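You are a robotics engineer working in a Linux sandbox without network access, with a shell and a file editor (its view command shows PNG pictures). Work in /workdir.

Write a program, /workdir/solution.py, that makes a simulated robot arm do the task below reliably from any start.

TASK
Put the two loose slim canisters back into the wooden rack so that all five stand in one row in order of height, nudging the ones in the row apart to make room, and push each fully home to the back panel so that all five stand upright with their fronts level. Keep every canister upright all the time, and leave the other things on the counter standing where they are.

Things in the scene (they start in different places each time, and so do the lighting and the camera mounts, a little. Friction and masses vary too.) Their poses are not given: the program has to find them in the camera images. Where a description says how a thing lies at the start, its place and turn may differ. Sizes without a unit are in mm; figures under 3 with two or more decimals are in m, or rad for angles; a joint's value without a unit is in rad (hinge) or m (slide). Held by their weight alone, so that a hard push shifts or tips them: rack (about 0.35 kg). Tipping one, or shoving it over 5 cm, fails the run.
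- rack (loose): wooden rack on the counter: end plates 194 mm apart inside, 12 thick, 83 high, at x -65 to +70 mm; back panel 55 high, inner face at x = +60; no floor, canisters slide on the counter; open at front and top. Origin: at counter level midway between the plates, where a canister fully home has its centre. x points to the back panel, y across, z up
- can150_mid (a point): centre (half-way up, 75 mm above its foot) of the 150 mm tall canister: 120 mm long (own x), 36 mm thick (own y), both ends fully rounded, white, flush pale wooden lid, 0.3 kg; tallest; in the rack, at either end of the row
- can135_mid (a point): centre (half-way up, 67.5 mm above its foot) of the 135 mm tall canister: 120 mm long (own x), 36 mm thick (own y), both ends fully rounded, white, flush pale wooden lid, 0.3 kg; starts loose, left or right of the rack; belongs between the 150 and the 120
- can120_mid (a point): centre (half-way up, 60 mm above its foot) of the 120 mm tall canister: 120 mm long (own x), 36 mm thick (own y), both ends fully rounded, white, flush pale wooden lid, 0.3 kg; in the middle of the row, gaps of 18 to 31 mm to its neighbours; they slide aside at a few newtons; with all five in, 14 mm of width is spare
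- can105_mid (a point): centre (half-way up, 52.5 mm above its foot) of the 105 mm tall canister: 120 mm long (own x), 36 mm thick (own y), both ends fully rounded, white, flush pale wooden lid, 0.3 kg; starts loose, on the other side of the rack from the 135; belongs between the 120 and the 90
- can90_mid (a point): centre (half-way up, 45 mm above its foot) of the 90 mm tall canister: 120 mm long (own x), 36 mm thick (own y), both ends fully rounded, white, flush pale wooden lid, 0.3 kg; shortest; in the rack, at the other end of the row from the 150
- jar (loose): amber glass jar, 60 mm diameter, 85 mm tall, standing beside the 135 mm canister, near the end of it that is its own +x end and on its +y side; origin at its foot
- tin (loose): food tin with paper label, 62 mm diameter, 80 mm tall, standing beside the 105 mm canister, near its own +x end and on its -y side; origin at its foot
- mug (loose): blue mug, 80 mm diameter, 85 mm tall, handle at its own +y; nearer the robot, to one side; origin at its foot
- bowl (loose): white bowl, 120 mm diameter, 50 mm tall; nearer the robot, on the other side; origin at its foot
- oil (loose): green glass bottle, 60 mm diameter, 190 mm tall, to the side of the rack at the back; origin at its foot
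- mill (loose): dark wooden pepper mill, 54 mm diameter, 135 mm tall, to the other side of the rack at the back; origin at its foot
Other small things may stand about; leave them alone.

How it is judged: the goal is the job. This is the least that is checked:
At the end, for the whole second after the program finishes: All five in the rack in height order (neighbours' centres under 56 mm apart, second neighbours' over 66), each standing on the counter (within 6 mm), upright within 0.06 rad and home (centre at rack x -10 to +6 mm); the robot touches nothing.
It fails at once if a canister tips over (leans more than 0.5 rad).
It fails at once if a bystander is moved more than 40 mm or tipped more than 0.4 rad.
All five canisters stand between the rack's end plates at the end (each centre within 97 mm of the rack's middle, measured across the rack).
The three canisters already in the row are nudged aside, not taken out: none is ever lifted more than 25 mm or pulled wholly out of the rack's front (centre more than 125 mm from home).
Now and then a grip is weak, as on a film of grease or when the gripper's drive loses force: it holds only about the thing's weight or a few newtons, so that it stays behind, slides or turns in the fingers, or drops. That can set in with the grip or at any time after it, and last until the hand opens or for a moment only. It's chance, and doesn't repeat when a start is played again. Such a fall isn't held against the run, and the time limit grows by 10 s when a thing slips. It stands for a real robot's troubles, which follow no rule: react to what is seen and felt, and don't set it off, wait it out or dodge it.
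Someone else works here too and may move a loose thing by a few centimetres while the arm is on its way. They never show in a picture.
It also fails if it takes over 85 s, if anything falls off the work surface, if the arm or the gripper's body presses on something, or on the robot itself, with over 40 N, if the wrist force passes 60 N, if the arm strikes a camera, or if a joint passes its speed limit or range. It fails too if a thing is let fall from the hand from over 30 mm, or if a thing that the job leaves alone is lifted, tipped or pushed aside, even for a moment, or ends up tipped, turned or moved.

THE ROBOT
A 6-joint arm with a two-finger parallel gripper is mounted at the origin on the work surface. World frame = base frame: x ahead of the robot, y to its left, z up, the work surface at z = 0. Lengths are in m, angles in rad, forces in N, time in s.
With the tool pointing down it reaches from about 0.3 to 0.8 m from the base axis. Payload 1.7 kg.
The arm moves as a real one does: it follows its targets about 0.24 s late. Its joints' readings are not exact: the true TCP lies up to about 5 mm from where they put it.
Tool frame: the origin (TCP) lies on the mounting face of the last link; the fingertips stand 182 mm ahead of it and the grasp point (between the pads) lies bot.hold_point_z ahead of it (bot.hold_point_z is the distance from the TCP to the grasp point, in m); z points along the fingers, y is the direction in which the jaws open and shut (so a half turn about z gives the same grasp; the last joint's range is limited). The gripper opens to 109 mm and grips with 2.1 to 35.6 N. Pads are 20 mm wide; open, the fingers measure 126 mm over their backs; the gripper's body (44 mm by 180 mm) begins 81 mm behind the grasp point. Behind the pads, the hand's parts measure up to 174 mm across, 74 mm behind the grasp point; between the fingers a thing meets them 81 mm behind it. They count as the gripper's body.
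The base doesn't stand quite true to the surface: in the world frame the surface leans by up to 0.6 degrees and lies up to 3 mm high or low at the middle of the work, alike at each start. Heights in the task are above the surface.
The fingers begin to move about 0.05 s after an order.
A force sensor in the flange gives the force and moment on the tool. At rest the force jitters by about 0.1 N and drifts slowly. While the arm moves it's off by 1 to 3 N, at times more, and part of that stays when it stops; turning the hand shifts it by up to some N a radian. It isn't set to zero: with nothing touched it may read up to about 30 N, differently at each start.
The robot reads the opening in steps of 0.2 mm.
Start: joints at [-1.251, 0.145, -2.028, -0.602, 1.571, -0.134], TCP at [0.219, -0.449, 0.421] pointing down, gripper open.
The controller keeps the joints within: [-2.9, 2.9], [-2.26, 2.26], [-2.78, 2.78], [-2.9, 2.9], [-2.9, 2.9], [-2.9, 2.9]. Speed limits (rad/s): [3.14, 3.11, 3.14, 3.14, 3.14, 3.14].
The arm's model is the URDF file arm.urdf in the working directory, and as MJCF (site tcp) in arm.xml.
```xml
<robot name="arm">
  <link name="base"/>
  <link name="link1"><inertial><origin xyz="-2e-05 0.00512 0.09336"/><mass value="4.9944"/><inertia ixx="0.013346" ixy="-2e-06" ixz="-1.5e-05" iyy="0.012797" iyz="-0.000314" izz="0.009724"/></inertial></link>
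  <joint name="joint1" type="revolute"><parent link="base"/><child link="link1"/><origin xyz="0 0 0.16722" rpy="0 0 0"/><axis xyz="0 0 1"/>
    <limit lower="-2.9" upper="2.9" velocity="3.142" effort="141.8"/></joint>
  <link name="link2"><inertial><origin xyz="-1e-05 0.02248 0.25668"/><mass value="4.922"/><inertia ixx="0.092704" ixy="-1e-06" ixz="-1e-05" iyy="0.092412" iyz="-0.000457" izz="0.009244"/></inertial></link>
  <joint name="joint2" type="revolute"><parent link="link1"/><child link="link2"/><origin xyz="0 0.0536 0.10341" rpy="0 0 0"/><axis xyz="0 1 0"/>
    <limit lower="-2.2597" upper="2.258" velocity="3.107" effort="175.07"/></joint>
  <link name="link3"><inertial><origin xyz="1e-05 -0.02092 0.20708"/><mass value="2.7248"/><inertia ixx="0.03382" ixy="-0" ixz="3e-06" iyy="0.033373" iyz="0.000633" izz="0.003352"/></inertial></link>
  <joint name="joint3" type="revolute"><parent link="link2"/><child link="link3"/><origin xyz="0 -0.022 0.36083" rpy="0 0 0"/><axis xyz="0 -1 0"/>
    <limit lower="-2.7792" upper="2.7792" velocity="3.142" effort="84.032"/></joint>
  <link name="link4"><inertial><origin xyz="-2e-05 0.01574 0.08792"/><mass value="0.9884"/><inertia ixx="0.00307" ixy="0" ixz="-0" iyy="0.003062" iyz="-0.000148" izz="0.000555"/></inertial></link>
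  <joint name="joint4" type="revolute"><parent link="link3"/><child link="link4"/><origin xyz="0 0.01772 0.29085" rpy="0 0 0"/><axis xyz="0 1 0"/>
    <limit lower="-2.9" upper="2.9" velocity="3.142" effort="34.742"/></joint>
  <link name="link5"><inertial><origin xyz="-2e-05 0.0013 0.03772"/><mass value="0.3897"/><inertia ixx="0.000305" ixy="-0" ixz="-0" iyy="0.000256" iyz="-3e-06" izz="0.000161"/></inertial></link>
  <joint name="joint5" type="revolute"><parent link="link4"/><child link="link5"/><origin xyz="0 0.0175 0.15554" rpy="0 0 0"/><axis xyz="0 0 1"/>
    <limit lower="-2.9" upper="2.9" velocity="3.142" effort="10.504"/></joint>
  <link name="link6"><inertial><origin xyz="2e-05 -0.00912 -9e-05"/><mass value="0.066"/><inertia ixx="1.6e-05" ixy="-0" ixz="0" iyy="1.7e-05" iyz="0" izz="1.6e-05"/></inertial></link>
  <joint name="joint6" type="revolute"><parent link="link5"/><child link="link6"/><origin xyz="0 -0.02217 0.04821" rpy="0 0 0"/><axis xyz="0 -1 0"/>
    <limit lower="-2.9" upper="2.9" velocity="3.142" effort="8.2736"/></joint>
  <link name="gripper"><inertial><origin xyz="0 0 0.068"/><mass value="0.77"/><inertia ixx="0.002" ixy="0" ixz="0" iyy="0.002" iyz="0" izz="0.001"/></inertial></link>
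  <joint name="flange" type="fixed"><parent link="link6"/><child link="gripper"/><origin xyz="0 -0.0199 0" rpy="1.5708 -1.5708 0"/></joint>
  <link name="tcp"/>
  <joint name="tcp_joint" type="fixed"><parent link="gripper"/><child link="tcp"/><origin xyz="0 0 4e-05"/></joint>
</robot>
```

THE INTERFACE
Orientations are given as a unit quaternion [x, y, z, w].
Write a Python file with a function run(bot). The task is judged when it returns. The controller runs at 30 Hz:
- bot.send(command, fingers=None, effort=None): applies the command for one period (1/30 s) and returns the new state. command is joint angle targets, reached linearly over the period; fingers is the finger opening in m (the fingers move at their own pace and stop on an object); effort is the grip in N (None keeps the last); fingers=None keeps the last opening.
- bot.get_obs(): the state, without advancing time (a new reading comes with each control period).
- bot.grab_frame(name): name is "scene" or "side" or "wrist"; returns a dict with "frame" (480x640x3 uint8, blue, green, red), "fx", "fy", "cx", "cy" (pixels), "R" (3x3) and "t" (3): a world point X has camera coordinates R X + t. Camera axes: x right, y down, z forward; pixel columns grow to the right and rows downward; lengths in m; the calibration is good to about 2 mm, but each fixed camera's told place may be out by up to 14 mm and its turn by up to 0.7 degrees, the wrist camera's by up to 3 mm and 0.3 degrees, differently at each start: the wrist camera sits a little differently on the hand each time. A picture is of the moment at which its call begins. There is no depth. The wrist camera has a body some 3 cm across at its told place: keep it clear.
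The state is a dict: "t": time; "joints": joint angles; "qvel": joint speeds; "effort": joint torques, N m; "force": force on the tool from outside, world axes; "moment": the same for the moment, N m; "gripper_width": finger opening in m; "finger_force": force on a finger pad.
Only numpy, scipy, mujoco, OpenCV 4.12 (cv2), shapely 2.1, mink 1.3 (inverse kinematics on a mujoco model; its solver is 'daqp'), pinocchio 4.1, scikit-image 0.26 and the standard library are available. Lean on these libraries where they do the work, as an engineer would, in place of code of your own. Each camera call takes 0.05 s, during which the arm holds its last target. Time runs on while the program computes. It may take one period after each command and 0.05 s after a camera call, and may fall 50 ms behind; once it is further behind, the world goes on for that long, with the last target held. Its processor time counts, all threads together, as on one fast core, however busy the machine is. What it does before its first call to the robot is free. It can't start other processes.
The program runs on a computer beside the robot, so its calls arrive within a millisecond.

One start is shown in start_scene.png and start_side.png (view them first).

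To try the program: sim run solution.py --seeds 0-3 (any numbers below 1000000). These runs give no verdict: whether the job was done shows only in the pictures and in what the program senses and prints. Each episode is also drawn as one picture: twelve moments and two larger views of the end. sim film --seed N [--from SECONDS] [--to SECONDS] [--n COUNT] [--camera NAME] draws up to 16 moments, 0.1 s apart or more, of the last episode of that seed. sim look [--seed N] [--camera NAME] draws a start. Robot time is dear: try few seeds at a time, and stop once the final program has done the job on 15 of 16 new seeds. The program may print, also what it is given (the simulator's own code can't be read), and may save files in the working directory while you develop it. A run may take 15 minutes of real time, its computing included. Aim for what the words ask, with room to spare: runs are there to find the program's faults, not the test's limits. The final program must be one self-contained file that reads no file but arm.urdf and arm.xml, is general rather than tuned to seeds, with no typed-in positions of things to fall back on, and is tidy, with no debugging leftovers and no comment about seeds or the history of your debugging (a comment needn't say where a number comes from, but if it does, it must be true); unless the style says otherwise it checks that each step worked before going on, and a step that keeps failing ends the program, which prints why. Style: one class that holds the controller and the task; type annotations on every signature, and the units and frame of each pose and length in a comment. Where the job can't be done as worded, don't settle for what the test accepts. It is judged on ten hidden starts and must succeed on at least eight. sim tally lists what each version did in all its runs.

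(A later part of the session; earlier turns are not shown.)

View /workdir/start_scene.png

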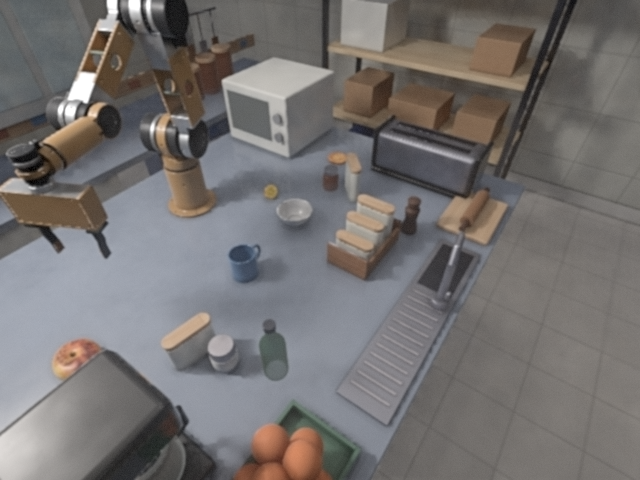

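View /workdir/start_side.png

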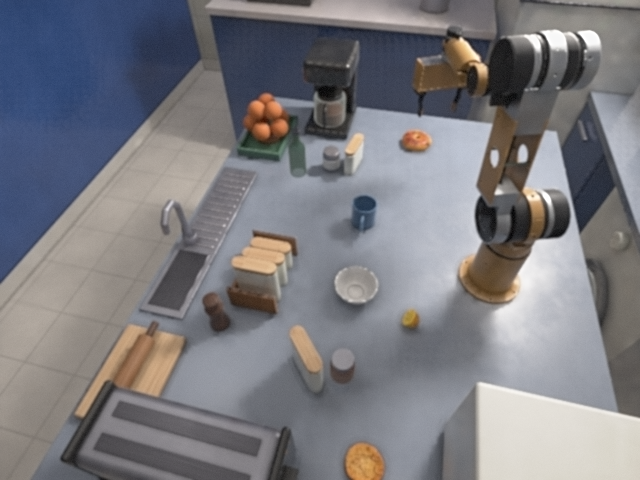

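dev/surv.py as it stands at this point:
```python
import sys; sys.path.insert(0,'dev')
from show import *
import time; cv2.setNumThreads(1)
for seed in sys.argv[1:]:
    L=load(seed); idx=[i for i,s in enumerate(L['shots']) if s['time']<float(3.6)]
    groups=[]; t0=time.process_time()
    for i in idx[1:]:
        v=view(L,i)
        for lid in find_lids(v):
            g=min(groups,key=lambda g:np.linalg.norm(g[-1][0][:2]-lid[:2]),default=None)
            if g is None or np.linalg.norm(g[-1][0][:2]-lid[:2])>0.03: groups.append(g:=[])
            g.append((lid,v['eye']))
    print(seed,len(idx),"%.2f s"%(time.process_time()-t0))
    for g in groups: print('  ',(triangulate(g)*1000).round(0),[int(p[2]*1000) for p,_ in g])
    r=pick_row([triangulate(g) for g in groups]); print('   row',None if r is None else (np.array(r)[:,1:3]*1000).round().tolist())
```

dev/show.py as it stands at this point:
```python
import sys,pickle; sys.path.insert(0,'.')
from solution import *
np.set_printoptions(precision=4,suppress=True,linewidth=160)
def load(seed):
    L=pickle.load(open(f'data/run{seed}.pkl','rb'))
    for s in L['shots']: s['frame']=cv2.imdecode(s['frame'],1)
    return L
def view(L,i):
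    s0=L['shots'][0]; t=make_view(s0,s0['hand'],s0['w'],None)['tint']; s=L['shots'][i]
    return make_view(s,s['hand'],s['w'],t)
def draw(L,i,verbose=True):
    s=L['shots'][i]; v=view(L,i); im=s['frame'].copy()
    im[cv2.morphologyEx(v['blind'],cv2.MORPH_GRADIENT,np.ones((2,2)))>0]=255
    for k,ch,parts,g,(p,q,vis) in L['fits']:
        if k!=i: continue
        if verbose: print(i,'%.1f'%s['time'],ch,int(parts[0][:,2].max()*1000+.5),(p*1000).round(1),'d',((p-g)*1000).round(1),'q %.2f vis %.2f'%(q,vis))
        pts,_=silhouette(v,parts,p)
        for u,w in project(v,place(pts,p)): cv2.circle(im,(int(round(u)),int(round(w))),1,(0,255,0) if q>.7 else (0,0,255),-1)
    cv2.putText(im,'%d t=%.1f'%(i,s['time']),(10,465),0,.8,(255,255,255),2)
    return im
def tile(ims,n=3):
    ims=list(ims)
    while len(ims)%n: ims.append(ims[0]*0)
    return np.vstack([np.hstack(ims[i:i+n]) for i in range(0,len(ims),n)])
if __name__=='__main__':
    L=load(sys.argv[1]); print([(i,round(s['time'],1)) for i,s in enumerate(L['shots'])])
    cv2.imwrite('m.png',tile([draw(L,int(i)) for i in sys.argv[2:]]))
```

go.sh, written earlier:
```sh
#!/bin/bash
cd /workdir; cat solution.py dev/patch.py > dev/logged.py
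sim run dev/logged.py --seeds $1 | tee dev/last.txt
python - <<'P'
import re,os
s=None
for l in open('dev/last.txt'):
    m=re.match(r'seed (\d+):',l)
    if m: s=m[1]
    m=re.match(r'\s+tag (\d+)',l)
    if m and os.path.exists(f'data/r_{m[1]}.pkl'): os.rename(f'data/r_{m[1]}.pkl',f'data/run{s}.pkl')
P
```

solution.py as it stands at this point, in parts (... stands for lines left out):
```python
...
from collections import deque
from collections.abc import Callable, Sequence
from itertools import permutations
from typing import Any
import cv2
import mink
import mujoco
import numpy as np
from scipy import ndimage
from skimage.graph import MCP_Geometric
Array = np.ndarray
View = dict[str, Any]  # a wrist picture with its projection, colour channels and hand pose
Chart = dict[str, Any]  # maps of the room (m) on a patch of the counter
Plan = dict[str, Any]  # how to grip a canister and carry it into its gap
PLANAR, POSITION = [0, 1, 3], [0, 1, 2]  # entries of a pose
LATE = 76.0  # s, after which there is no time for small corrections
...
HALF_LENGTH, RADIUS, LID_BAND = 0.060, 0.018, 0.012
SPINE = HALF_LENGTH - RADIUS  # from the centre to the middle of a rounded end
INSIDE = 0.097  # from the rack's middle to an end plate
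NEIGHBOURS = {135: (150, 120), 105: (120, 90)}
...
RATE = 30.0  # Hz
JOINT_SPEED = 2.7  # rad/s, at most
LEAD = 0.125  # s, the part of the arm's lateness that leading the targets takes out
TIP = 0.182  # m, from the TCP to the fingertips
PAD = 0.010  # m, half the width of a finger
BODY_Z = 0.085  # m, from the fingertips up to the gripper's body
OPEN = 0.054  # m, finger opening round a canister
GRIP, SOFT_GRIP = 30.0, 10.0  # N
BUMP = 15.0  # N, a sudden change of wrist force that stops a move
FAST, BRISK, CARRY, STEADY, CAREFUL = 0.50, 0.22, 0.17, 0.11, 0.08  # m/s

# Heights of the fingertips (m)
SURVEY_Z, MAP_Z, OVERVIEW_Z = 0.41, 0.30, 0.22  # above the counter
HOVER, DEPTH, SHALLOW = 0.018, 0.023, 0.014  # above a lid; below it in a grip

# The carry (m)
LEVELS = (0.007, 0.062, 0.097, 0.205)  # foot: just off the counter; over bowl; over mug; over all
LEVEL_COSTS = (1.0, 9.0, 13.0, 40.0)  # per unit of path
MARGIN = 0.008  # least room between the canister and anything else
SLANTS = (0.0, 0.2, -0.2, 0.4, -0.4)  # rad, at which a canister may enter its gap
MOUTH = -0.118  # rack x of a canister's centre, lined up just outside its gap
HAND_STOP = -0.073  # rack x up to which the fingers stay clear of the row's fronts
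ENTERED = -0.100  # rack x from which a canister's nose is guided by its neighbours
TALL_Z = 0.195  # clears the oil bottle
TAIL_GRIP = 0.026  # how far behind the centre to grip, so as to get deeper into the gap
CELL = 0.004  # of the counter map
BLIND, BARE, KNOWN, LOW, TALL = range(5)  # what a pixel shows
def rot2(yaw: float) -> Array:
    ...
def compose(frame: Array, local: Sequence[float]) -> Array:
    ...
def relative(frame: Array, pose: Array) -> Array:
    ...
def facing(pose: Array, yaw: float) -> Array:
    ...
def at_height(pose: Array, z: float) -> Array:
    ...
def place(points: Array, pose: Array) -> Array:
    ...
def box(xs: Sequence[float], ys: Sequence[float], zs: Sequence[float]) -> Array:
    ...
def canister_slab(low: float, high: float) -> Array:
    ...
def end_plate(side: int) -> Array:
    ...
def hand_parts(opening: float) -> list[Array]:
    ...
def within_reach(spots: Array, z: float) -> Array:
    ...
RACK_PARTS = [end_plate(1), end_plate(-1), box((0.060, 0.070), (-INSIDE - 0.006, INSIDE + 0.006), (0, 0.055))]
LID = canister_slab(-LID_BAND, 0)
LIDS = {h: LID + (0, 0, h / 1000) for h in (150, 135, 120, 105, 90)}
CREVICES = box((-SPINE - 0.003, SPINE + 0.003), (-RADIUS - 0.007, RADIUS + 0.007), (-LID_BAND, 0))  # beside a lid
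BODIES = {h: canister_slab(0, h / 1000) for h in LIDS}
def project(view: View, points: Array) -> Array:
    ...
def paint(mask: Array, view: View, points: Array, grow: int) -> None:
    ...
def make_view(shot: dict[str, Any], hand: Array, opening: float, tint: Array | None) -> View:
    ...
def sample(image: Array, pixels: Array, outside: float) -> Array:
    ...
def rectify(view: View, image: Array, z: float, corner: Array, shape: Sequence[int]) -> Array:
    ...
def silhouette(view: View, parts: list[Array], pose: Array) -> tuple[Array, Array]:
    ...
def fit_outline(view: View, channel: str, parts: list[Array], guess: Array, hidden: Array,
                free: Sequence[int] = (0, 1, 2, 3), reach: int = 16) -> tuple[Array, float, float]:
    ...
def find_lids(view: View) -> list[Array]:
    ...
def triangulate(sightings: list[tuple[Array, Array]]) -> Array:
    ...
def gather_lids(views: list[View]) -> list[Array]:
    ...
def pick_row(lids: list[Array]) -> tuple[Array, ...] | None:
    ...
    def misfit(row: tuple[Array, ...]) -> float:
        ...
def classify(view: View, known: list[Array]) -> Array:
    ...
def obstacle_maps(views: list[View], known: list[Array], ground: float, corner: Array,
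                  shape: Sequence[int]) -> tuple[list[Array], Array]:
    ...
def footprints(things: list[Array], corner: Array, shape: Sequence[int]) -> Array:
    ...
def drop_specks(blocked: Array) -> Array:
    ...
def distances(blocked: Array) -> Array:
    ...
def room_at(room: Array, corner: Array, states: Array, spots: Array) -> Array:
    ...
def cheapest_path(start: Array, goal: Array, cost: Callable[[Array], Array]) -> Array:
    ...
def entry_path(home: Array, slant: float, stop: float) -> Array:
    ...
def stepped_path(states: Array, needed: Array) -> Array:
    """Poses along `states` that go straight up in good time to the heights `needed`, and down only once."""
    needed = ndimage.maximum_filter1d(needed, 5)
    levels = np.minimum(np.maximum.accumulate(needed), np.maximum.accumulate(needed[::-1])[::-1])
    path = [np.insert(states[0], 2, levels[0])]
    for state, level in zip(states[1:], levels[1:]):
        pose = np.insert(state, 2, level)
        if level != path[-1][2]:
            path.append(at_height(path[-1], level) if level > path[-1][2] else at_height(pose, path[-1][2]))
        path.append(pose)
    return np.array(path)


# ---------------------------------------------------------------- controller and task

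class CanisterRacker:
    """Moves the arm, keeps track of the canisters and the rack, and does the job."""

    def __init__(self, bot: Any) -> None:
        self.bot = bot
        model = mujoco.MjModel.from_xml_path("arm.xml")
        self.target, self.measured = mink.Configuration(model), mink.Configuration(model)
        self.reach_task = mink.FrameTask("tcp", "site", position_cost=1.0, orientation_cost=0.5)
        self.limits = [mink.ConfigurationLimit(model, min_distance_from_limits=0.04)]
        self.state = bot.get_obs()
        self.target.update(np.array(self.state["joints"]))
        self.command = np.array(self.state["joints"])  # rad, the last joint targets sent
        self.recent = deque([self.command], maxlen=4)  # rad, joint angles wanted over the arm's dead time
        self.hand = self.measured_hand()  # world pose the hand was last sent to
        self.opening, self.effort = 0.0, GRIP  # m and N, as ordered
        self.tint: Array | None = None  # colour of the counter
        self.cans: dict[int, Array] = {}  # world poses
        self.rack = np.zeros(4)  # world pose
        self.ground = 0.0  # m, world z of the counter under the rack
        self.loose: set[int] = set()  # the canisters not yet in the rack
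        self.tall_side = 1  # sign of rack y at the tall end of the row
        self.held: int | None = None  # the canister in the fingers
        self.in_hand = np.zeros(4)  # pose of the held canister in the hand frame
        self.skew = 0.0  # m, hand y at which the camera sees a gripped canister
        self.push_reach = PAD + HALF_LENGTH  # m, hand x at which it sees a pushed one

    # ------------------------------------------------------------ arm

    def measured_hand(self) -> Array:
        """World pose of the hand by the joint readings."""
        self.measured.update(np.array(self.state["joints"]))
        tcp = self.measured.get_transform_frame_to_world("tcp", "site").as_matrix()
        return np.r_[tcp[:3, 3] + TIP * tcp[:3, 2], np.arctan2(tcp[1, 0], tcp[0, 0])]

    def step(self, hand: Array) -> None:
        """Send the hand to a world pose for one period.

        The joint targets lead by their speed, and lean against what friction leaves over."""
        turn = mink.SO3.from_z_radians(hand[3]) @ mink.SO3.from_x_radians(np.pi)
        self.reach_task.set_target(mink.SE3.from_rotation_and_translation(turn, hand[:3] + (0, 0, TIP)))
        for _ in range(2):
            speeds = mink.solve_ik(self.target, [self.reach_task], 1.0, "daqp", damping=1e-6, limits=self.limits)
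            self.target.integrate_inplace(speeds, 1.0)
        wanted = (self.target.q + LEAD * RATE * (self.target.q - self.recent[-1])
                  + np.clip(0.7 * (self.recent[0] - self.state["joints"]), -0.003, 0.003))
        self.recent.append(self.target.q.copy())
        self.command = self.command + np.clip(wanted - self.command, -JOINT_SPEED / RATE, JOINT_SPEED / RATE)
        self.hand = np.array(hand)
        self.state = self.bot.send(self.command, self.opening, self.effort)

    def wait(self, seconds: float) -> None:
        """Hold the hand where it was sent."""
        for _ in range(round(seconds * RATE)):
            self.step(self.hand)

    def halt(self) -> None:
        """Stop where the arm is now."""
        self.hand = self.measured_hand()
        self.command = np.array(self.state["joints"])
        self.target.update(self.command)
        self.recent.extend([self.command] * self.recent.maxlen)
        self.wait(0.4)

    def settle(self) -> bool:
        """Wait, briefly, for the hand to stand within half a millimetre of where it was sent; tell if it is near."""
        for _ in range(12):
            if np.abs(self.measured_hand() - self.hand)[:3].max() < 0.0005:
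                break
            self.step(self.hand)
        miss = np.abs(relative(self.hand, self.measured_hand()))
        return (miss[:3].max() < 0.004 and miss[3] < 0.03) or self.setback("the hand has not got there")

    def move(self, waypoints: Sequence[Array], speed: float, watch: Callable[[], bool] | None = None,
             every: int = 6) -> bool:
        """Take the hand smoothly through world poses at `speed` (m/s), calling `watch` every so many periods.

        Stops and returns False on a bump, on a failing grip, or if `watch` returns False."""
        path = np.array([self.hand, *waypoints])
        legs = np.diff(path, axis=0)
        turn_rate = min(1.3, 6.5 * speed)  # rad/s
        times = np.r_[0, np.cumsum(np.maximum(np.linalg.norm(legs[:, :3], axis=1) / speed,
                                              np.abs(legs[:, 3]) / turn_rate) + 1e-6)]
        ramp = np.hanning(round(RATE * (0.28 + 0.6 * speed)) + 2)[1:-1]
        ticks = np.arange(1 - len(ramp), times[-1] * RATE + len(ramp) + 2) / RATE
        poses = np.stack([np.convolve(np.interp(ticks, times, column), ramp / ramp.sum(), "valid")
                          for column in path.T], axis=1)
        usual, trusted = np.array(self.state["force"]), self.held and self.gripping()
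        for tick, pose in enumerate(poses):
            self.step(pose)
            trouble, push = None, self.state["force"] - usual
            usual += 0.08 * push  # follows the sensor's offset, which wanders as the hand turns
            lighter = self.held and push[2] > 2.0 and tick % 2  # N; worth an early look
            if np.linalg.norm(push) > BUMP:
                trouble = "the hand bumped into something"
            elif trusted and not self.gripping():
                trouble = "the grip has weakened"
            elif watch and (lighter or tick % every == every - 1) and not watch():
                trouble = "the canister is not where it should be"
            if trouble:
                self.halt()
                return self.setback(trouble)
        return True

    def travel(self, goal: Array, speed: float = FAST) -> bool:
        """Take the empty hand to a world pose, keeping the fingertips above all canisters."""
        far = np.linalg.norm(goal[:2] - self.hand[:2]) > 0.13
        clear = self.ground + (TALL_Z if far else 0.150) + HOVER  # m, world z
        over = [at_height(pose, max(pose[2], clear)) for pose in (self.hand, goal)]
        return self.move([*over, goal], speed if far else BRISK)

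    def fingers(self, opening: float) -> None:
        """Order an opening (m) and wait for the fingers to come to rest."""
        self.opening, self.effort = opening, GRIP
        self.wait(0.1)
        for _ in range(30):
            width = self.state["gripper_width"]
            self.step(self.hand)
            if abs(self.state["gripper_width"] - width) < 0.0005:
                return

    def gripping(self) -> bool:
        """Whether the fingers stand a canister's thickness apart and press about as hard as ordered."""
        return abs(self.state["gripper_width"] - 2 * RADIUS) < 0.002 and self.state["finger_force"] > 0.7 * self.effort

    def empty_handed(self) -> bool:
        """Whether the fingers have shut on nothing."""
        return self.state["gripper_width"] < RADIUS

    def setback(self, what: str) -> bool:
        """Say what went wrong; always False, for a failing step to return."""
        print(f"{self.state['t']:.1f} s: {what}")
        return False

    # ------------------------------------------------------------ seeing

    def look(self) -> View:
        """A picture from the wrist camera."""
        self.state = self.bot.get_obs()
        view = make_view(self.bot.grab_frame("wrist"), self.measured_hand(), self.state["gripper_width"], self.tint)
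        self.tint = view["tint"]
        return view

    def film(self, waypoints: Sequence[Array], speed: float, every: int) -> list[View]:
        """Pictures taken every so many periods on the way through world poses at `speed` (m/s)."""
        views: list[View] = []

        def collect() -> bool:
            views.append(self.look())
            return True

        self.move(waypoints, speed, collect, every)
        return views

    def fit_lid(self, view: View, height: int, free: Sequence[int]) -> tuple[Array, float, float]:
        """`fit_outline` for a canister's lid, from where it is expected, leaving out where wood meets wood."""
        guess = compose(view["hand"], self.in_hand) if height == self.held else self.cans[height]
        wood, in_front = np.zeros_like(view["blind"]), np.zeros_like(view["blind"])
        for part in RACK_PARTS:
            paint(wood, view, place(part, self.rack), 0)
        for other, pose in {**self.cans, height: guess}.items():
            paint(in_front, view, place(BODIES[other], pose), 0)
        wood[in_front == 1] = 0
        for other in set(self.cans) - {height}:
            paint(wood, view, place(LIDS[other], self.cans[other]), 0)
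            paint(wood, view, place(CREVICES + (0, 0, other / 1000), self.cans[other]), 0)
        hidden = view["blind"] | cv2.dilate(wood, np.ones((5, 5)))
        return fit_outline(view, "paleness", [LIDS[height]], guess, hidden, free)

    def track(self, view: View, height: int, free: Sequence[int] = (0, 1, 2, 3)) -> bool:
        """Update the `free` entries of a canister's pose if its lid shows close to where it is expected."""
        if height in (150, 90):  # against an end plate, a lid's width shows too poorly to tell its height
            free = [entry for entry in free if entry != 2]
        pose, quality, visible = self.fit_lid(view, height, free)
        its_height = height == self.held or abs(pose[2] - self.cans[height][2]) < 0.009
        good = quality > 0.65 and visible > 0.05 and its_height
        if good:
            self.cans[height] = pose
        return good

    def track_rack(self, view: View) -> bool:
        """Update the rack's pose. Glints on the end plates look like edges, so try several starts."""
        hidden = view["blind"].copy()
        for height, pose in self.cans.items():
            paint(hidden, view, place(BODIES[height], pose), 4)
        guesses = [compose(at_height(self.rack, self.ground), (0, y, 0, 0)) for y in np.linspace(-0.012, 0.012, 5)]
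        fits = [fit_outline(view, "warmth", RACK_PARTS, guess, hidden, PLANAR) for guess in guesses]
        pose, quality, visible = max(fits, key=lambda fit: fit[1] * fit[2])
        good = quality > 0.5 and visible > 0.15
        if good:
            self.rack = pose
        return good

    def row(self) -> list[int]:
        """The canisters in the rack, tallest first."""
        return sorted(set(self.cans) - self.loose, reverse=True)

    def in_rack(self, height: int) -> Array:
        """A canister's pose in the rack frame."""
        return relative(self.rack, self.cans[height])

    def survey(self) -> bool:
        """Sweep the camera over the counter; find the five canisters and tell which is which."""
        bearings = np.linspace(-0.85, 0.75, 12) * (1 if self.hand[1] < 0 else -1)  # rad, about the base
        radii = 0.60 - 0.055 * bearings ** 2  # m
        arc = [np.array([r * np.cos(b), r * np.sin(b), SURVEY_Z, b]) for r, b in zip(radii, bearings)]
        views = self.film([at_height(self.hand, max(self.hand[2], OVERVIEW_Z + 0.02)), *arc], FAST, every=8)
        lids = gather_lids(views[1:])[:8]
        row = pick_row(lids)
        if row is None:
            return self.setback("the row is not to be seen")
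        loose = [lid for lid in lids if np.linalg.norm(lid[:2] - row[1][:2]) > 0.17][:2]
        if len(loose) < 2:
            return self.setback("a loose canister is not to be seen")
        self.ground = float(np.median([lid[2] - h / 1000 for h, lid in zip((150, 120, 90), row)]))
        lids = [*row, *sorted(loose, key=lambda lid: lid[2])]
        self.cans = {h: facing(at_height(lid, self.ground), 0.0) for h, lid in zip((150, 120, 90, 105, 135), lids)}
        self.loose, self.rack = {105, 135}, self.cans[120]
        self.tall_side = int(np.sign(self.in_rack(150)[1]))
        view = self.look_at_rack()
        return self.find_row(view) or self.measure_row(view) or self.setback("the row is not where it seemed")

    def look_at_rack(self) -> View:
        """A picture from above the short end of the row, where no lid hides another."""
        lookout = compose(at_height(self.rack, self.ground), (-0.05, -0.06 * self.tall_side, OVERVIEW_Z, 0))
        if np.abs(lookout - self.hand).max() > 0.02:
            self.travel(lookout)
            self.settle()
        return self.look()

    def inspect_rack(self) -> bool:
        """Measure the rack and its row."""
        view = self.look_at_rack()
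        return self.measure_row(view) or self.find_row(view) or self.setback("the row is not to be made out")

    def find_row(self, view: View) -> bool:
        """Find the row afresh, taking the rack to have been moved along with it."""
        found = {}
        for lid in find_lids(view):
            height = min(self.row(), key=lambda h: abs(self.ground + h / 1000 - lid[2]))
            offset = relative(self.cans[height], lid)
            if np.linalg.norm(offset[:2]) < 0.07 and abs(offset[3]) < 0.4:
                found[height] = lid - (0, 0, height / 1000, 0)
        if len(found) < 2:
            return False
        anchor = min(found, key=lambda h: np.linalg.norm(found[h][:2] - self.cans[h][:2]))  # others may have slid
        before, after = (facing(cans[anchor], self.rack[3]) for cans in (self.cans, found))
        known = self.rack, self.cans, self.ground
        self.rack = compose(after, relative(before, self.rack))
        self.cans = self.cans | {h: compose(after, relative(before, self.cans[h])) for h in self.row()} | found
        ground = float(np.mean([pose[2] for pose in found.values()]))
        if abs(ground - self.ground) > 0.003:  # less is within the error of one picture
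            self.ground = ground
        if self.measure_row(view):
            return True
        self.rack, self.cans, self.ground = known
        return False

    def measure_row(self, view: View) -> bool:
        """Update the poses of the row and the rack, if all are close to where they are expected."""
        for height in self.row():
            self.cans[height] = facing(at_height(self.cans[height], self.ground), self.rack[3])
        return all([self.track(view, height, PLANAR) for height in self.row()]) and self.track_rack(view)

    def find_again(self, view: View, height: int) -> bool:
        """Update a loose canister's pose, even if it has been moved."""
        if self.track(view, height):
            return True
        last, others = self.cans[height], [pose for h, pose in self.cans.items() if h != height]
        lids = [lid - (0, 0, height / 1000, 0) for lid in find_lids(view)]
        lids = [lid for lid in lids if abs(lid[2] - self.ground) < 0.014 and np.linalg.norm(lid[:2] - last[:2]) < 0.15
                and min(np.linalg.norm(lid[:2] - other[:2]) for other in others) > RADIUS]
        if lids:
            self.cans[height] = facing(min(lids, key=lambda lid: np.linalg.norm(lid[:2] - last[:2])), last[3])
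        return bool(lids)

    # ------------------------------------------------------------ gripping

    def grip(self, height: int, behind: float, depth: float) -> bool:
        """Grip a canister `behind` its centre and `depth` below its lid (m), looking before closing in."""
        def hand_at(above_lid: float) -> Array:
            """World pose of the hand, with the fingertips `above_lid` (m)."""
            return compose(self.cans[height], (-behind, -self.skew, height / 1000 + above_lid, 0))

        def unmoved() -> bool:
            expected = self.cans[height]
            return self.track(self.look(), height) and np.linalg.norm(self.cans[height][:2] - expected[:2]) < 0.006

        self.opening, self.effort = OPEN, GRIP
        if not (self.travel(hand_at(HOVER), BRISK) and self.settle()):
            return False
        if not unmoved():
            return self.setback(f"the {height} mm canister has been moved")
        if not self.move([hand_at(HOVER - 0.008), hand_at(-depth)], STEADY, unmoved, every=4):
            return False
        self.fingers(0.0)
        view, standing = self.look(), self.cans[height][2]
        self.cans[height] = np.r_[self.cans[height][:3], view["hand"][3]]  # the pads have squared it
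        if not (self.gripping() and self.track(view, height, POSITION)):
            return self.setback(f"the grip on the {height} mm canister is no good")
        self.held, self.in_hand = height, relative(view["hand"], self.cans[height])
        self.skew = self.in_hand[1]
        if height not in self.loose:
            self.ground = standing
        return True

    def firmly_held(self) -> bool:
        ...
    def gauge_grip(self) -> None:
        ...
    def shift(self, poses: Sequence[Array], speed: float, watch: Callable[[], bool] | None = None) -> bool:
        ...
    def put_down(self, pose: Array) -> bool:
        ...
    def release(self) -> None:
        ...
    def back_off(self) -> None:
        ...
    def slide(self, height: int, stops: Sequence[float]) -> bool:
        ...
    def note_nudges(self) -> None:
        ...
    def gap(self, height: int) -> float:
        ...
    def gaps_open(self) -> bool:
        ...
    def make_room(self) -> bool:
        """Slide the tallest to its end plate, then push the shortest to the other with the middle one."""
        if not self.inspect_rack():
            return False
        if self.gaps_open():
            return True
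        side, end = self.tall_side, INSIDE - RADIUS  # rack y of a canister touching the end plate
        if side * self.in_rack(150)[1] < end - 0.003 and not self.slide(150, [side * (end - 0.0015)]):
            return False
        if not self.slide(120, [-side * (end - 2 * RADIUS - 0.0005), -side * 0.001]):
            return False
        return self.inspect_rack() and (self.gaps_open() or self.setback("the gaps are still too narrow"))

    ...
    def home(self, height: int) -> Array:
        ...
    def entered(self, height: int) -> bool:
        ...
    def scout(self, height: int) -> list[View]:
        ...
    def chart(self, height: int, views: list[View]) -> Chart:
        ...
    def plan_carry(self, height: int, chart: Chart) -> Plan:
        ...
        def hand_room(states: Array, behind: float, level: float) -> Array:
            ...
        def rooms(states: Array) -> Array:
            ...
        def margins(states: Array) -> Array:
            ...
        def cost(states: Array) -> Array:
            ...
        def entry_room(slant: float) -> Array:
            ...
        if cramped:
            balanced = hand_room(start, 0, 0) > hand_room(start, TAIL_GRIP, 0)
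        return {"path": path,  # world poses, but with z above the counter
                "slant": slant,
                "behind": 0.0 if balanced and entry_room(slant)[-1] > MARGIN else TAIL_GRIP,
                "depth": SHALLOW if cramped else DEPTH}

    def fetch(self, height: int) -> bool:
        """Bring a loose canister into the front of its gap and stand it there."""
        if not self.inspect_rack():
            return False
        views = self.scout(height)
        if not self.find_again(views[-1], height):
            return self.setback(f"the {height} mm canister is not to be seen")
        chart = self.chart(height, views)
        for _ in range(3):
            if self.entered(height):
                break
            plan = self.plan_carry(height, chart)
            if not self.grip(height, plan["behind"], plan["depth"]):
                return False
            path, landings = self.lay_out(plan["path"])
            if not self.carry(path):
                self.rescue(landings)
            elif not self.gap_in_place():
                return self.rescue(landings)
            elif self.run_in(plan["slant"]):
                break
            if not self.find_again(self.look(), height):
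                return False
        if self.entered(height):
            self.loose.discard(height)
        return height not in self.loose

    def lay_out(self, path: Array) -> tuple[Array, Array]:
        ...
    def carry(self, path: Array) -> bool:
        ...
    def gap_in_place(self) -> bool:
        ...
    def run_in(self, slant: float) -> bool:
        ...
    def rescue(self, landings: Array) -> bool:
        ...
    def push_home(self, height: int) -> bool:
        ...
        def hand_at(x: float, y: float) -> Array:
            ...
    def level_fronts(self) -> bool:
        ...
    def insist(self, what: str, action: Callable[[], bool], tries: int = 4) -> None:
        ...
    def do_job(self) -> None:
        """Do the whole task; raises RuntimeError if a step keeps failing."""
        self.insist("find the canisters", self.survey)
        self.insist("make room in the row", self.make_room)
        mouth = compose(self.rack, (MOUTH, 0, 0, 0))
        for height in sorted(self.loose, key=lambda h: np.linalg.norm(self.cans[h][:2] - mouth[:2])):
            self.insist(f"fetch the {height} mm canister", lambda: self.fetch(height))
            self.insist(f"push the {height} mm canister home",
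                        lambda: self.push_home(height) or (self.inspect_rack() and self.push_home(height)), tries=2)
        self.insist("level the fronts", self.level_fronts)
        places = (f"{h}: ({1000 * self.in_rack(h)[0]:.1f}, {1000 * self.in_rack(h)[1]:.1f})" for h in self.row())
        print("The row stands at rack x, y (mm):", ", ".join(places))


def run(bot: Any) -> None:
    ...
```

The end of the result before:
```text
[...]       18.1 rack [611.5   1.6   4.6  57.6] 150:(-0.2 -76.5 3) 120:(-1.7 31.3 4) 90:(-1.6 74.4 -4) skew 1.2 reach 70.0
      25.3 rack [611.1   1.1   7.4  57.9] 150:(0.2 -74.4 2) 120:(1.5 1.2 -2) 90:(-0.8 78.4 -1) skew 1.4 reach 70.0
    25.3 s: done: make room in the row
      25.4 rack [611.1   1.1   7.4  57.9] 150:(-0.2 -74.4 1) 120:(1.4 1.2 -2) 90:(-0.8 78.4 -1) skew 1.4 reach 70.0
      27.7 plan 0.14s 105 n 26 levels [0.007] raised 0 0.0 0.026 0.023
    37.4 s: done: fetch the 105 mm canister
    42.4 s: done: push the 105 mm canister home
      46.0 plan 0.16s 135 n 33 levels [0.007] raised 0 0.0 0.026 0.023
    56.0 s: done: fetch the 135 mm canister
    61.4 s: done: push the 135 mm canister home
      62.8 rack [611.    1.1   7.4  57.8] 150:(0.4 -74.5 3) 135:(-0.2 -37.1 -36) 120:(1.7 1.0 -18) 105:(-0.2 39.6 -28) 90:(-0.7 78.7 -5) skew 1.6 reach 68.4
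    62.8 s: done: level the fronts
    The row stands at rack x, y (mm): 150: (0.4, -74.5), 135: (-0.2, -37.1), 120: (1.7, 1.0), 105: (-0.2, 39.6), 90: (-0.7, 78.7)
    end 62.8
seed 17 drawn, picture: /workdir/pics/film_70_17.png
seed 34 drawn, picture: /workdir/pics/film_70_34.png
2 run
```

```bash
cd /workdir && cat > /tmp/e15.py <<'EOF'
exec(open('dev/ed.py').read())
rep("""        if height not in self.loose:
            self.ground = standing
""","""        if height == 120 and min(self.gap(135), self.gap(105)) > 0.012:
            self.ground = standing  # close up and clear of its neighbours, this lid tells the height best
""")
rep("< end - 0.003 and not self.slide(150","< end - 0.005 and not self.slide(150")
rep("""        if not self.slide(120, [-side * (end - 2 * RADIUS - 0.0005), -side * 0.001]):
""","""        middle = (self.in_rack(150)[1] - side * end) / 2
        if not self.slide(120, [-side * (end - 2 * RADIUS - 0.0005), middle]):
""")
save()
EOF
python /tmp/e15.py; awk 'length>120{print FILENAME": "FNR}' solution.py; md5sum solution.py; sim run solution.py --seeds 100-107 | grep -v "done: \(find\|push\|make\|fetch\)\|printed"
```

```text
43f254aeb20ea88672e5825acf9943db  solution.py
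seed 100: ran (37.11 s, 0.54 s of it while the program computed)
  peaks (forces smoothed over 0.04 s; joint_speed as a share of its limit): {'wrist_N': 4.07, 'joint_speed': 0.4}
    20.5 s: the 105 mm canister is not to be seen
    25.4 s: the 105 mm canister is not to be seen
    30.4 s: the 105 mm canister is not to be seen
    35.3 s: the 105 mm canister is not to be seen
    Stopped: could not fetch the 105 mm canister in 4 tries
seed 101: ran (62.06 s, 0.44 s of it while the program computed)
  peaks (forces smoothed over 0.04 s; joint_speed as a share of its limit): {'wrist_N': 9.94, 'joint_speed': 0.46}
    60.7 s: done: level the fronts
    The row stands at rack x, y (mm): 150: (-0.0, -79.0), 135: (0.2, -39.1), 120: (-0.1, -0.5), 105: (0.1, 39.0), 90: (-0.3, 78.0)
seed 102: ran (58.78 s, 0.49 s of it while the program computed)
  peaks (forces smoothed over 0.04 s; joint_speed as a share of its limit): {'wrist_N': 4.89, 'joint_speed': 0.4}
    57.4 s: done: level the fronts
    The row stands at rack x, y (mm): 150: (0.8, 77.2), 135: (0.3, 38.7), 120: (1.1, 0.8), 105: (0.6, -39.5), 90: (0.0, -78.5)
seed 103: ran (60.64 s, 0.51 s of it while the program computed)
  peaks (forces smoothed over 0.04 s; joint_speed as a share of its limit): {'wrist_N': 6.83, 'joint_speed': 0.5}
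    40.7 s: the canister has stayed behind
    42.6 s: the 105 mm canister had to be put down
    59.3 s: done: level the fronts
    The row stands at rack x, y (mm): 150: (0.6, 78.7), 135: (0.5, 38.2), 120: (0.2, 0.7), 105: (0.3, -39.5), 90: (-2.3, -78.1)
seed 104: ran (58.25 s, 0.4 s of it while the program computed)
  peaks (forces smoothed over 0.04 s; joint_speed as a share of its limit): {'wrist_N': 7.44, 'joint_speed': 0.4}
    56.9 s: done: level the fronts
    The row stands at rack x, y (mm): 150: (-1.4, -78.7), 135: (-0.2, -38.8), 120: (-0.0, -0.6), 105: (0.0, 39.7), 90: (-0.1, 78.1)
seed 105: ran (64.92 s, 0.55 s of it while the program computed)
  peaks (forces smoothed over 0.04 s; joint_speed as a share of its limit): {'wrist_N': 4.66, 'joint_speed': 0.4}
    13.7 s: the grip has weakened
    15.7 s: the 120 mm canister had to be put down
    63.6 s: done: level the fronts
    The row stands at rack x, y (mm): 150: (0.8, 76.3), 135: (0.3, 39.5), 120: (0.7, -1.3), 105: (0.3, -39.1), 90: (-1.3, -78.2)
seed 106: ran (55.67 s, 0.62 s of it while the program computed)
  peaks (forces smoothed over 0.04 s; joint_speed as a share of its limit): {'wrist_N': 5.9, 'joint_speed': 0.52}
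    54.3 s: done: level the fronts
    The row stands at rack x, y (mm): 150: (-0.5, -78.8), 135: (-0.4, -40.3), 120: (-0.1, -0.2), 105: (-0.3, 38.6), 90: (-1.3, 78.1)
seed 107: ran (71.88 s, 0.43 s of it while the program computed)
  peaks (forces smoothed over 0.04 s; joint_speed as a share of its limit): {'wrist_N': 10.66, 'joint_speed': 0.4}
    70.5 s: done: level the fronts
    The row stands at rack x, y (mm): 150: (-0.9, -81.4), 135: (-2.1, -40.9), 120: (-1.2, -2.3), 105: (-0.9, 37.7), 90: (-1.6, 78.0)
seed 100 drawn, picture: /workdir/pics/film_78_100.png
seed 101 drawn, picture: /workdir/pics/film_78_101.png
seed 102 drawn, picture: /workdir/pics/film_78_102.png
seed 103 drawn, picture: /workdir/pics/film_78_103.png
seed 104 drawn, picture: /workdir/pics/film_78_104.png
seed 105 drawn, picture: /workdir/pics/film_78_105.png
seed 106 drawn, picture: /workdir/pics/film_78_106.png
seed 107 drawn, picture: /workdir/pics/film_78_107.png
8 run
```

```bash
cd /workdir && dev/go.sh 100 | grep -v "drawn\|printed\|tag"; python dev/surv.py 100; python - <<'EOF'
import sys; sys.path.insert(0,'dev')
from show import *
L=load(100); a=[i for i,s in enumerate(L['shots']) if 18<s['time']<21]; print(a)
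cv2.imwrite('m.png',tile([draw(L,i,False) for i in (2,3,5,7,8)]+[draw(L,a[-1])]))
EOF
```

View /workdir/m.png

```text
seed 100: ran (37.65 s, 1.35 s of it while the program computed)
  peaks (forces smoothed over 0.04 s; joint_speed as a share of its limit): {'wrist_N': 3.73, 'joint_speed': 0.4}
    5.8 s: done: find the canisters
      5.8 rack [ 565.   -30.1    3.3 -212.2] 150:(-1.9 -60.4 -0) 120:(-1.6 -2.8 -3) 90:(-0.6 60.1 -1) skew 0.0 reach 70.0
      17.6 rack [ 565.   -30.3    3.4 -213.6] 150:(-0.1 -78.5 -0) 120:(0.1 -0.3 -5) 90:(-1.4 78.1 -5) skew 0.6 reach 70.0
    17.6 s: done: make room in the row
      17.6 rack [ 565.   -30.3    3.4 -213.3] 150:(-0.2 -78.5 -0) 120:(0.1 -0.4 -5) 90:(-1.2 78.1 -4) skew 0.6 reach 70.0
    20.2 s: the 105 mm canister is not to be seen
      22.6 rack [ 565.1  -30.3    3.4 -212. ] 150:(-0.3 -78.5 -2) 120:(-0.0 -0.4 -9) 90:(-1.3 78.1 -5) skew 0.6 reach 70.0
    25.1 s: the 105 mm canister is not to be seen
      27.5 rack [ 565.   -30.3    3.4 -213. ] 150:(-0.2 -78.5 -1) 120:(0.1 -0.4 -8) 90:(-1.3 78.1 -4) skew 0.6 reach 70.0
    30.1 s: the 105 mm canister is not to be seen
      32.4 rack [ 565.   -30.2    3.4 -213.3] 150:(-0.2 -78.5 -0) 120:(-0.0 -0.4 -8) 90:(-1.4 78.1 -4) skew 0.6 reach 70.0
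    35.0 s: the 105 mm canister is not to be seen
    Stopped: could not fetch the 105 mm canister in 4 tries
    end 35.6
1 run
100 11 2.60 s
   [ 364. -326.   76. 2168.] [75]
   [ 564.  -30.  127. 2922.] [116, 115, 118, 119, 119, 133]
   [ 578.   31.   97. 2926.] [137, 88, 95, 89, 90]
   [ 351. -353.   95. 2171.] [95]
   [ 551.  -87.  153. 2942.] [140, 150, 149, 143]
   [554. 374. 109.  87.] [90, 93, 95, 107, 102]
   row [[-87.0, 153.0], [-30.0, 127.0], [31.0, 97.0]]
[32, 33, 34, 35, 36, 37, 38, 39]
39 20.2 paleness 105 [ 374.4 -333.5   32.  -978.8] d [10.3 -7.3 25.2 -5.3] q 1.00 vis 1.00
39 20.2 paleness 0 [ 374.4 -333.5  136.9 2162.4] d [ 0.3 -2.6 16.9 68. ] q 1.00 vis 1.00
39 20.2 paleness 0 [ 536.9  -58.3  117.9 1776.6] d [   6.8   -3.4   -2.1 -108.3] q 0.26 vis 0.63
39 20.2 paleness 0 [ 550.4  -32.3   91.9 1856.3] d [  8.2   0.4  -2.1 -28.7] q 0.35 vis 0.61
39 20.2 paleness 0 [ 509.4  -81.3  147.2 1827.7] d [ -6.7  -0.8  -2.8 -57.3] q 0.17 vis 0.92
```

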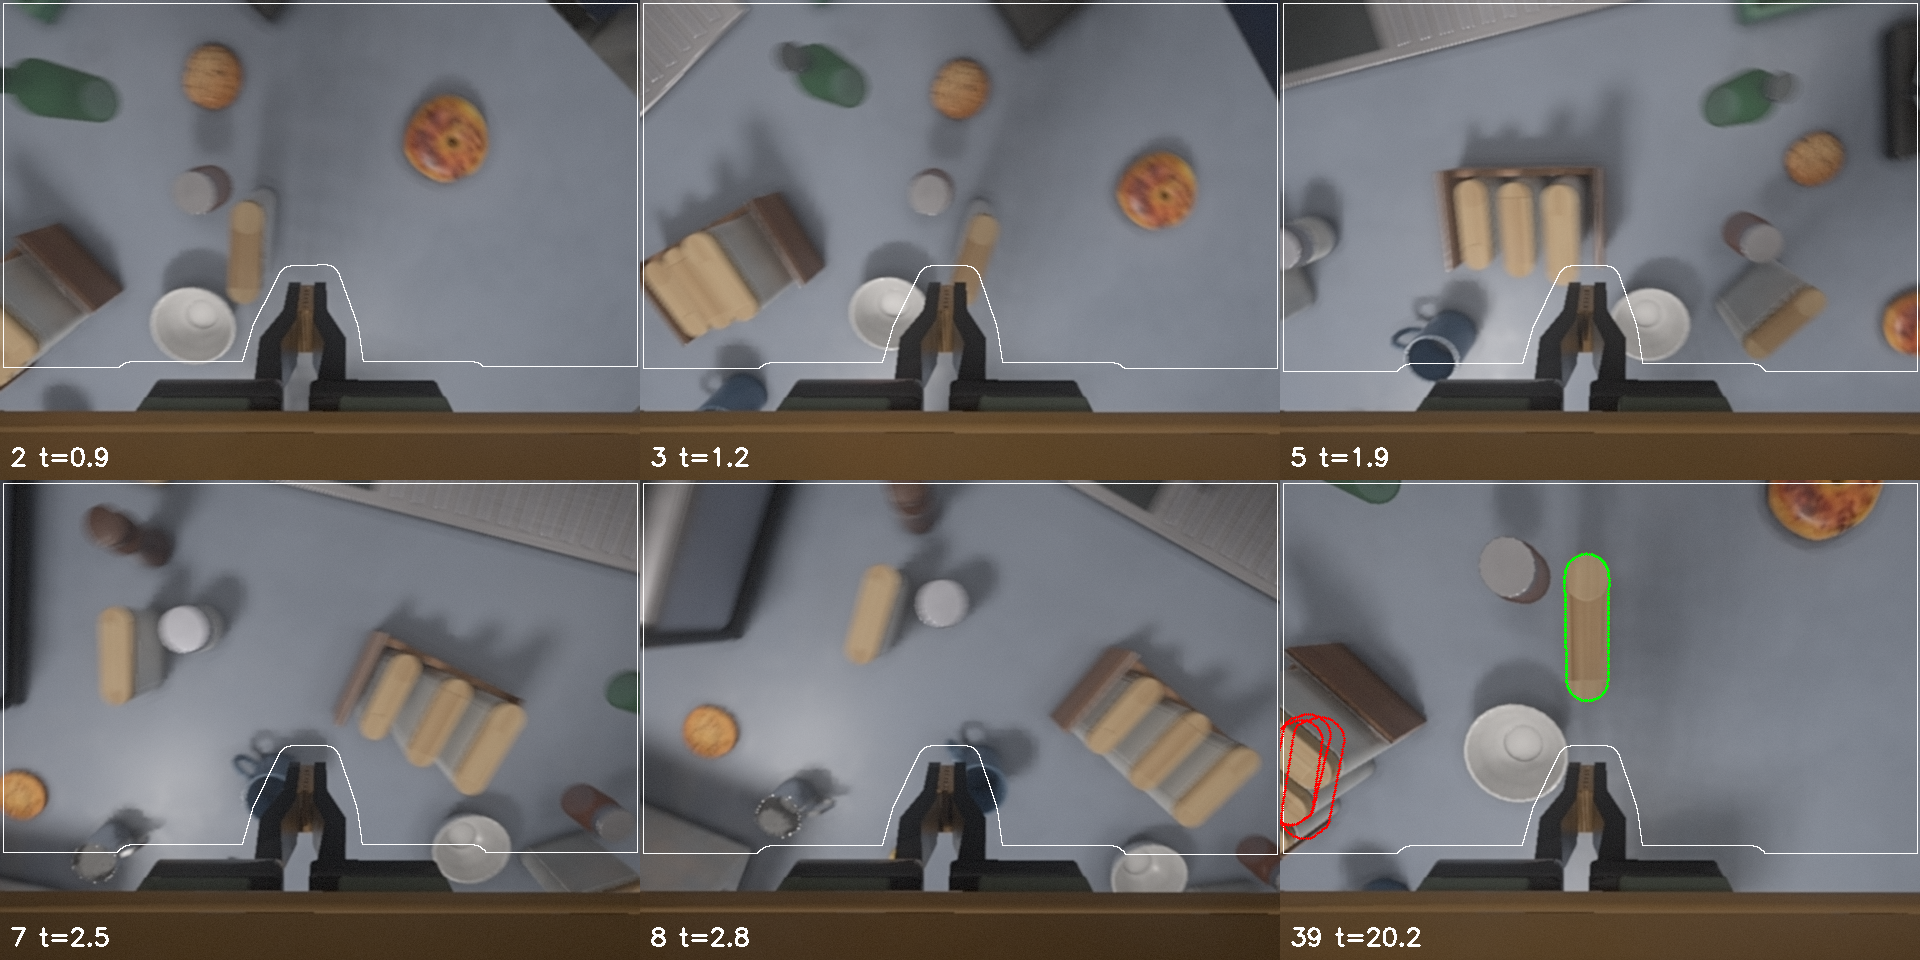

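```bash
cd /workdir && cat > dev/cover.py <<'EOF'
import sys,glob; sys.path.insert(0,'dev')
from show import *
cans=[];rows=[]
for s in list(range(4,38)):
    try: L=pickle.load(open(f'data/run{s}.pkl','rb'))
    except: continue
    if not L['plans']: continue
    P=L['plans'][0]
    cans+=[(h,P['cans'][h]) for h in (105,135)]; rows+=[(h,P['cans'][h]) for h in (150,90)]
cans.append((135,np.array([.3744,-.3335,0,2.16])))
L=load(100); v=view(L,5); h0=v['hand']; blind=v['blind']
def vis(hand,h,pose):
    rel=np.r_[(pose-hand)[:2]@rot2(hand[3]),pose[2]-hand[2],pose[3]-hand[3]]
    px=project(v,place(LIDS[h][26:],compose(h0,rel)))
    return (sample(blind,px[:,None],1)==0).mean()
def score(r0,k,z,b0,b1,gap=.125):
    b=np.linspace(b0,b1,12); r=r0-k*b**2
    path=np.r_[[[.219,-.449,.24,-1.117]],np.c_[r*np.cos(b),r*np.sin(b),0*b+z,b]]
    d=np.diff(path,axis=0); t=np.r_[0,np.cumsum(np.maximum(np.linalg.norm(d[:,:3],axis=1),np.abs(d[:,3])/1.3*.5))]
    out=[]
    for ph in (0.1,0.14,0.18):
        H=np.stack([np.interp(np.arange(ph,t[-1]+.1,gap),t,c) for c in path.T],1)
        out.append([sum(vis(x,h,p)>.93 for x in H) for h,p in cans+rows])
    o=np.array(out); n=len(cans)
    print(r0,k,z,b0,b1,'T %.2f'%(t[-1]/.5),'loose',np.bincount(o[:,:n].ravel(),minlength=6)[:5],'row',np.bincount(o[:,n:].ravel(),minlength=6)[:5])
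for a in [(.60,.055,.41,-.85,.75),(.56,0,.36,-.85,.75),(.59,.17,.41,-.85,.75),(.58,.17,.41,-.85,.8),(.57,.1,.41,-.85,.8),(.56,.1,.43,-.85,.8),(.55,.05,.45,-.85,.8),(.54,.05,.45,-.85,.8),(.57,.17,.45,-.85,.85),(.55,.1,.47,-.85,.8)]: score(*a)
EOF
python dev/cover.py
```

```text
0.6 0.055 0.41 -0.85 0.75 T 2.34 loose [ 3  1 10 20 74] row [ 0  0  0  0 27]
0.56 0 0.36 -0.85 0.75 T 2.18 loose [ 4  6 15 55 91] row [ 4  6  5 11 89]
0.59 0.17 0.41 -0.85 0.75 T 2.27 loose [ 0  6 20 38 59] row [ 0  0  4  2 31]
0.58 0.17 0.41 -0.85 0.8 T 2.30 loose [ 0  8 30 36 46] row [ 0  3  3  2 37]
0.57 0.1 0.41 -0.85 0.8 T 2.26 loose [ 0  7  8 14 81] row [ 0  2  5  2 40]
0.56 0.1 0.43 -0.85 0.8 T 2.26 loose [ 0  5  9 11 64] row [ 0  3  5  1 27]
0.55 0.05 0.45 -0.85 0.8 T 2.28 loose [ 0  2  6 11 55] row [ 0  1  6  4 17]
0.54 0.05 0.45 -0.85 0.8 T 2.25 loose [ 0  5  5 18 65] row [ 1  2  9  2 18]
0.57 0.17 0.45 -0.85 0.85 T 2.39 loose [ 0  4 15 45 22] row [ 0  1  5  0 18]
0.55 0.1 0.47 -0.85 0.8 T 2.30 loose [ 0  2  9 11 41] row [ 0  2  4  2 11]
```

```bash
cd /workdir && cat > /tmp/e16.py <<'EOF'
exec(open('dev/ed.py').read())
rep("OVERVIEW_Z = 0.41,","OVERVIEW_Z = 0.45,")
rep("np.linspace(-0.85, 0.75, 12)","np.linspace(-0.85, 0.80, 12)")
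rep("radii = 0.60 - 0.055 * bearings ** 2","radii = 0.565 - 0.06 * bearings ** 2")
between("        loose = [lid for lid in lids if np.linalg.norm","        self.ground = float(np.median([lid[2] - h",'''        outside = [lid for lid in lids if np.linalg.norm(lid[:2] - row[1][:2]) > 0.17]
        left = [lid for lid in outside if relative(facing(row[1], 0.0), lid)[1] > 0]
        right = [lid for lid in outside if relative(facing(row[1], 0.0), lid)[1] <= 0]
        if not (left and right):
            return self.setback("a loose canister is not to be seen")
''')
rep("lids = [*row, *sorted(loose, key=lambda lid: lid[2])]","lids = [*row, *sorted((left[0], right[0]), key=lambda lid: lid[2])]")
rep('''    # ------------------------------------------------------------ gripping
''','''    def identify(self, view: View, height: int) -> int | None:
        """Which loose canister stands where this one is thought to; from afar, the two can be mixed up."""
        if self.find_again(view, height):
            return height
        for other in self.loose - {height}:
            known, self.cans = self.cans, self.cans | {height: self.cans[other], other: self.cans[height]}
            if self.find_again(view, other):
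                return other
            self.cans = known
        return None

    # ------------------------------------------------------------ gripping
''')
between("    def fetch(self, height","        chart = self.chart(",'''    def fetch(self) -> bool:
        """Bring the nearest loose canister into the front of its gap and stand it there."""
        if not self.inspect_rack():
            return False
        mouth = compose(self.rack, (MOUTH, 0, 0, 0))
        nearest = min(self.loose, key=lambda h: np.linalg.norm(self.cans[h][:2] - mouth[:2]))
        views = self.scout(nearest)
        height = self.identify(views[-1], nearest)
        if height is None:
            return self.setback(f"the {nearest} mm canister is not to be seen")
''')
between("        mouth = compose(self.rack, (MOUTH, 0, 0, 0))\n        for height in sorted","            self.insist(f\"push the",'''        while self.loose:
            self.insist("fetch a loose canister", self.fetch)
            height = min(self.row(), key=lambda h: self.in_rack(h)[0])
''')
save()
EOF
python /tmp/e16.py; dev/go.sh 100,11,12,38 | grep -v "drawn\|printed\|tag\|rack"; python dev/surv.py 100 11 12 38
```

```text
seed 100: ran (61.95 s, 1.58 s of it while the program computed)
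  peaks (forces smoothed over 0.04 s; joint_speed as a share of its limit): {'wrist_N': 4.83, 'joint_speed': 0.43}
    5.7 s: done: find the canisters
    17.5 s: done: make room in the row
      20.1 plan 0.16s 135 n 50 levels [0.007, 0.062] raised 7 0.0 0.0 0.023
    32.7 s: done: fetch a loose canister
    38.1 s: done: push the 135 mm canister home
      42.7 plan 0.18s 105 n 46 levels [0.007] raised 0 0.0 0.026 0.023
    53.7 s: done: fetch a loose canister
    58.5 s: done: push the 105 mm canister home
    59.5 s: done: level the fronts
    end 59.5
seed 11: ran (76.26 s, 2.52 s of it while the program computed)
  peaks (forces smoothed over 0.04 s; joint_speed as a share of its limit): {'wrist_N': 8.98, 'joint_speed': 0.43}
    6.4 s: done: find the canisters
    19.1 s: done: make room in the row
      22.1 plan 0.20s 135 n 36 levels [0.007] raised 0 0.0 0.026 0.023
    25.7 s: the grip has weakened
    27.4 s: the 135 mm canister had to be put down
      27.4 plan 0.19s 135 n 36 levels [0.007] raised 0 0.0 0.026 0.023
    30.5 s: the canister has stayed behind
    32.3 s: the 135 mm canister had to be put down
      MOVED 135 [-0. -8.  1. -1.]
      32.3 plan 0.19s 135 n 36 levels [0.007] raised 0 0.0 0.026 0.023
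    41.7 s: done: fetch a loose canister
    46.7 s: done: push the 135 mm canister home
      51.4 plan 0.19s 105 n 43 levels [0.007, 0.097] raised 19 -0.2 0.0 0.023
    63.0 s: done: fetch a loose canister
    68.4 s: done: push the 105 mm canister home
    73.1 s: done: level the fronts
    end 73.1
seed 12: ran (61.49 s, 1.94 s of it while the program computed)
  peaks (forces smoothed over 0.04 s; joint_speed as a share of its limit): {'wrist_N': 4.52, 'joint_speed': 0.53}
    6.0 s: done: find the canisters
    18.1 s: done: make room in the row
      20.6 plan 0.17s 135 n 23 levels [0.007] raised 0 0.0 0.026 0.023
    28.7 s: done: fetch a loose canister
    34.1 s: done: push the 135 mm canister home
      38.2 plan 0.30s 105 n 38 levels [0.007] raised 0 0.0 0.026 0.023
    48.7 s: done: fetch a loose canister
    54.0 s: done: push the 105 mm canister home
    58.7 s: done: level the fronts
    end 58.7
seed 38: ran (57.42 s, 1.98 s of it while the program computed)
  peaks (forces smoothed over 0.04 s; joint_speed as a share of its limit): {'wrist_N': 3.8, 'joint_speed': 0.43}
    6.7 s: done: find the canisters
    18.4 s: done: make room in the row
      20.6 plan 0.12s 105 n 23 levels [0.007] raised 0 0.0 0.026 0.023
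    29.7 s: done: fetch a loose canister
    34.6 s: done: push the 105 mm canister home
      38.6 plan 0.17s 135 n 42 levels [0.007] raised 0 0.0 0.026 0.023
    48.1 s: done: fetch a loose canister
    53.4 s: done: push the 135 mm canister home
    54.9 s: done: level the fronts
    end 54.9
4 run
100 11 2.65 s
   [ 376. -331.  137. 2167.] [94, 133, 98, 121, 100, 121]
   [ 552.  -87.  152. 2913.] [141, 143, 154, 148, 139]
   [ 564.  -30.  127. 2928.] [116, 120, 122, 120, 116, 128]
   [ 577.   31.   99. 2921.] [98, 92, 100, 90, 89]
   [554. 374. 110.  88.] [91, 92, 97, 107, 101]
   row [[-87.0, 152.0], [-30.0, 127.0], [31.0, 99.0]]
11 11 2.39 s
   [ 411. -481.  111. 1234.] [107, 110, 110, 103, 106]
   [ 554. -177.   96. 2939.] [90, 95, 91, 138, 103]
   [ 568. -115.  121. 2949.] [99, 115, 122, 119, 119]
   [ 578.  -54.  151. 2933.] [135, 144, 154, 151]
   [ 429.  270.  138. 1417.] [119, 122, 130, 134, 137, 134]
   [ 557.   59.  153. 2917.] [146, 164]
   row [[-54.0, 151.0], [-115.0, 121.0], [-177.0, 96.0]]
12 11 2.18 s
   [ 430. -281.  110. 1655.] [106, 99, 103, 97, 102, 102, 103]
   [ 687.   29.   95. 2991.] [91, 90, 109, 91, 94]
   [ 699.   92.  123. 2990.] [118, 119, 119, 121, 119]
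   [ 706.  148.  154. 2986.] [148, 152, 154, 139, 149]
   [ 465.  355.  138. 2149.] [130, 132, 131, 133, 132]
   row [[148.0, 154.0], [92.0, 123.0], [29.0, 95.0]]
38 11 2.28 s
   [ 440. -368.  111. 2814.] [107, 101, 107, 100, 103, 106]
   [ 650. -215.   97.   48.] [87, 97, 99, 98]
   [ 646. -156.  125.   45.] [117, 117, 130, 129]
   [644. -99. 155.  47.] [143, 152, 155, 148, 152, 155]
   [611. 288. 139. 596.] [133, 132, 134, 135, 134]
   row [[-99.0, 155.0], [-156.0, 125.0], [-215.0, 97.0]]
```

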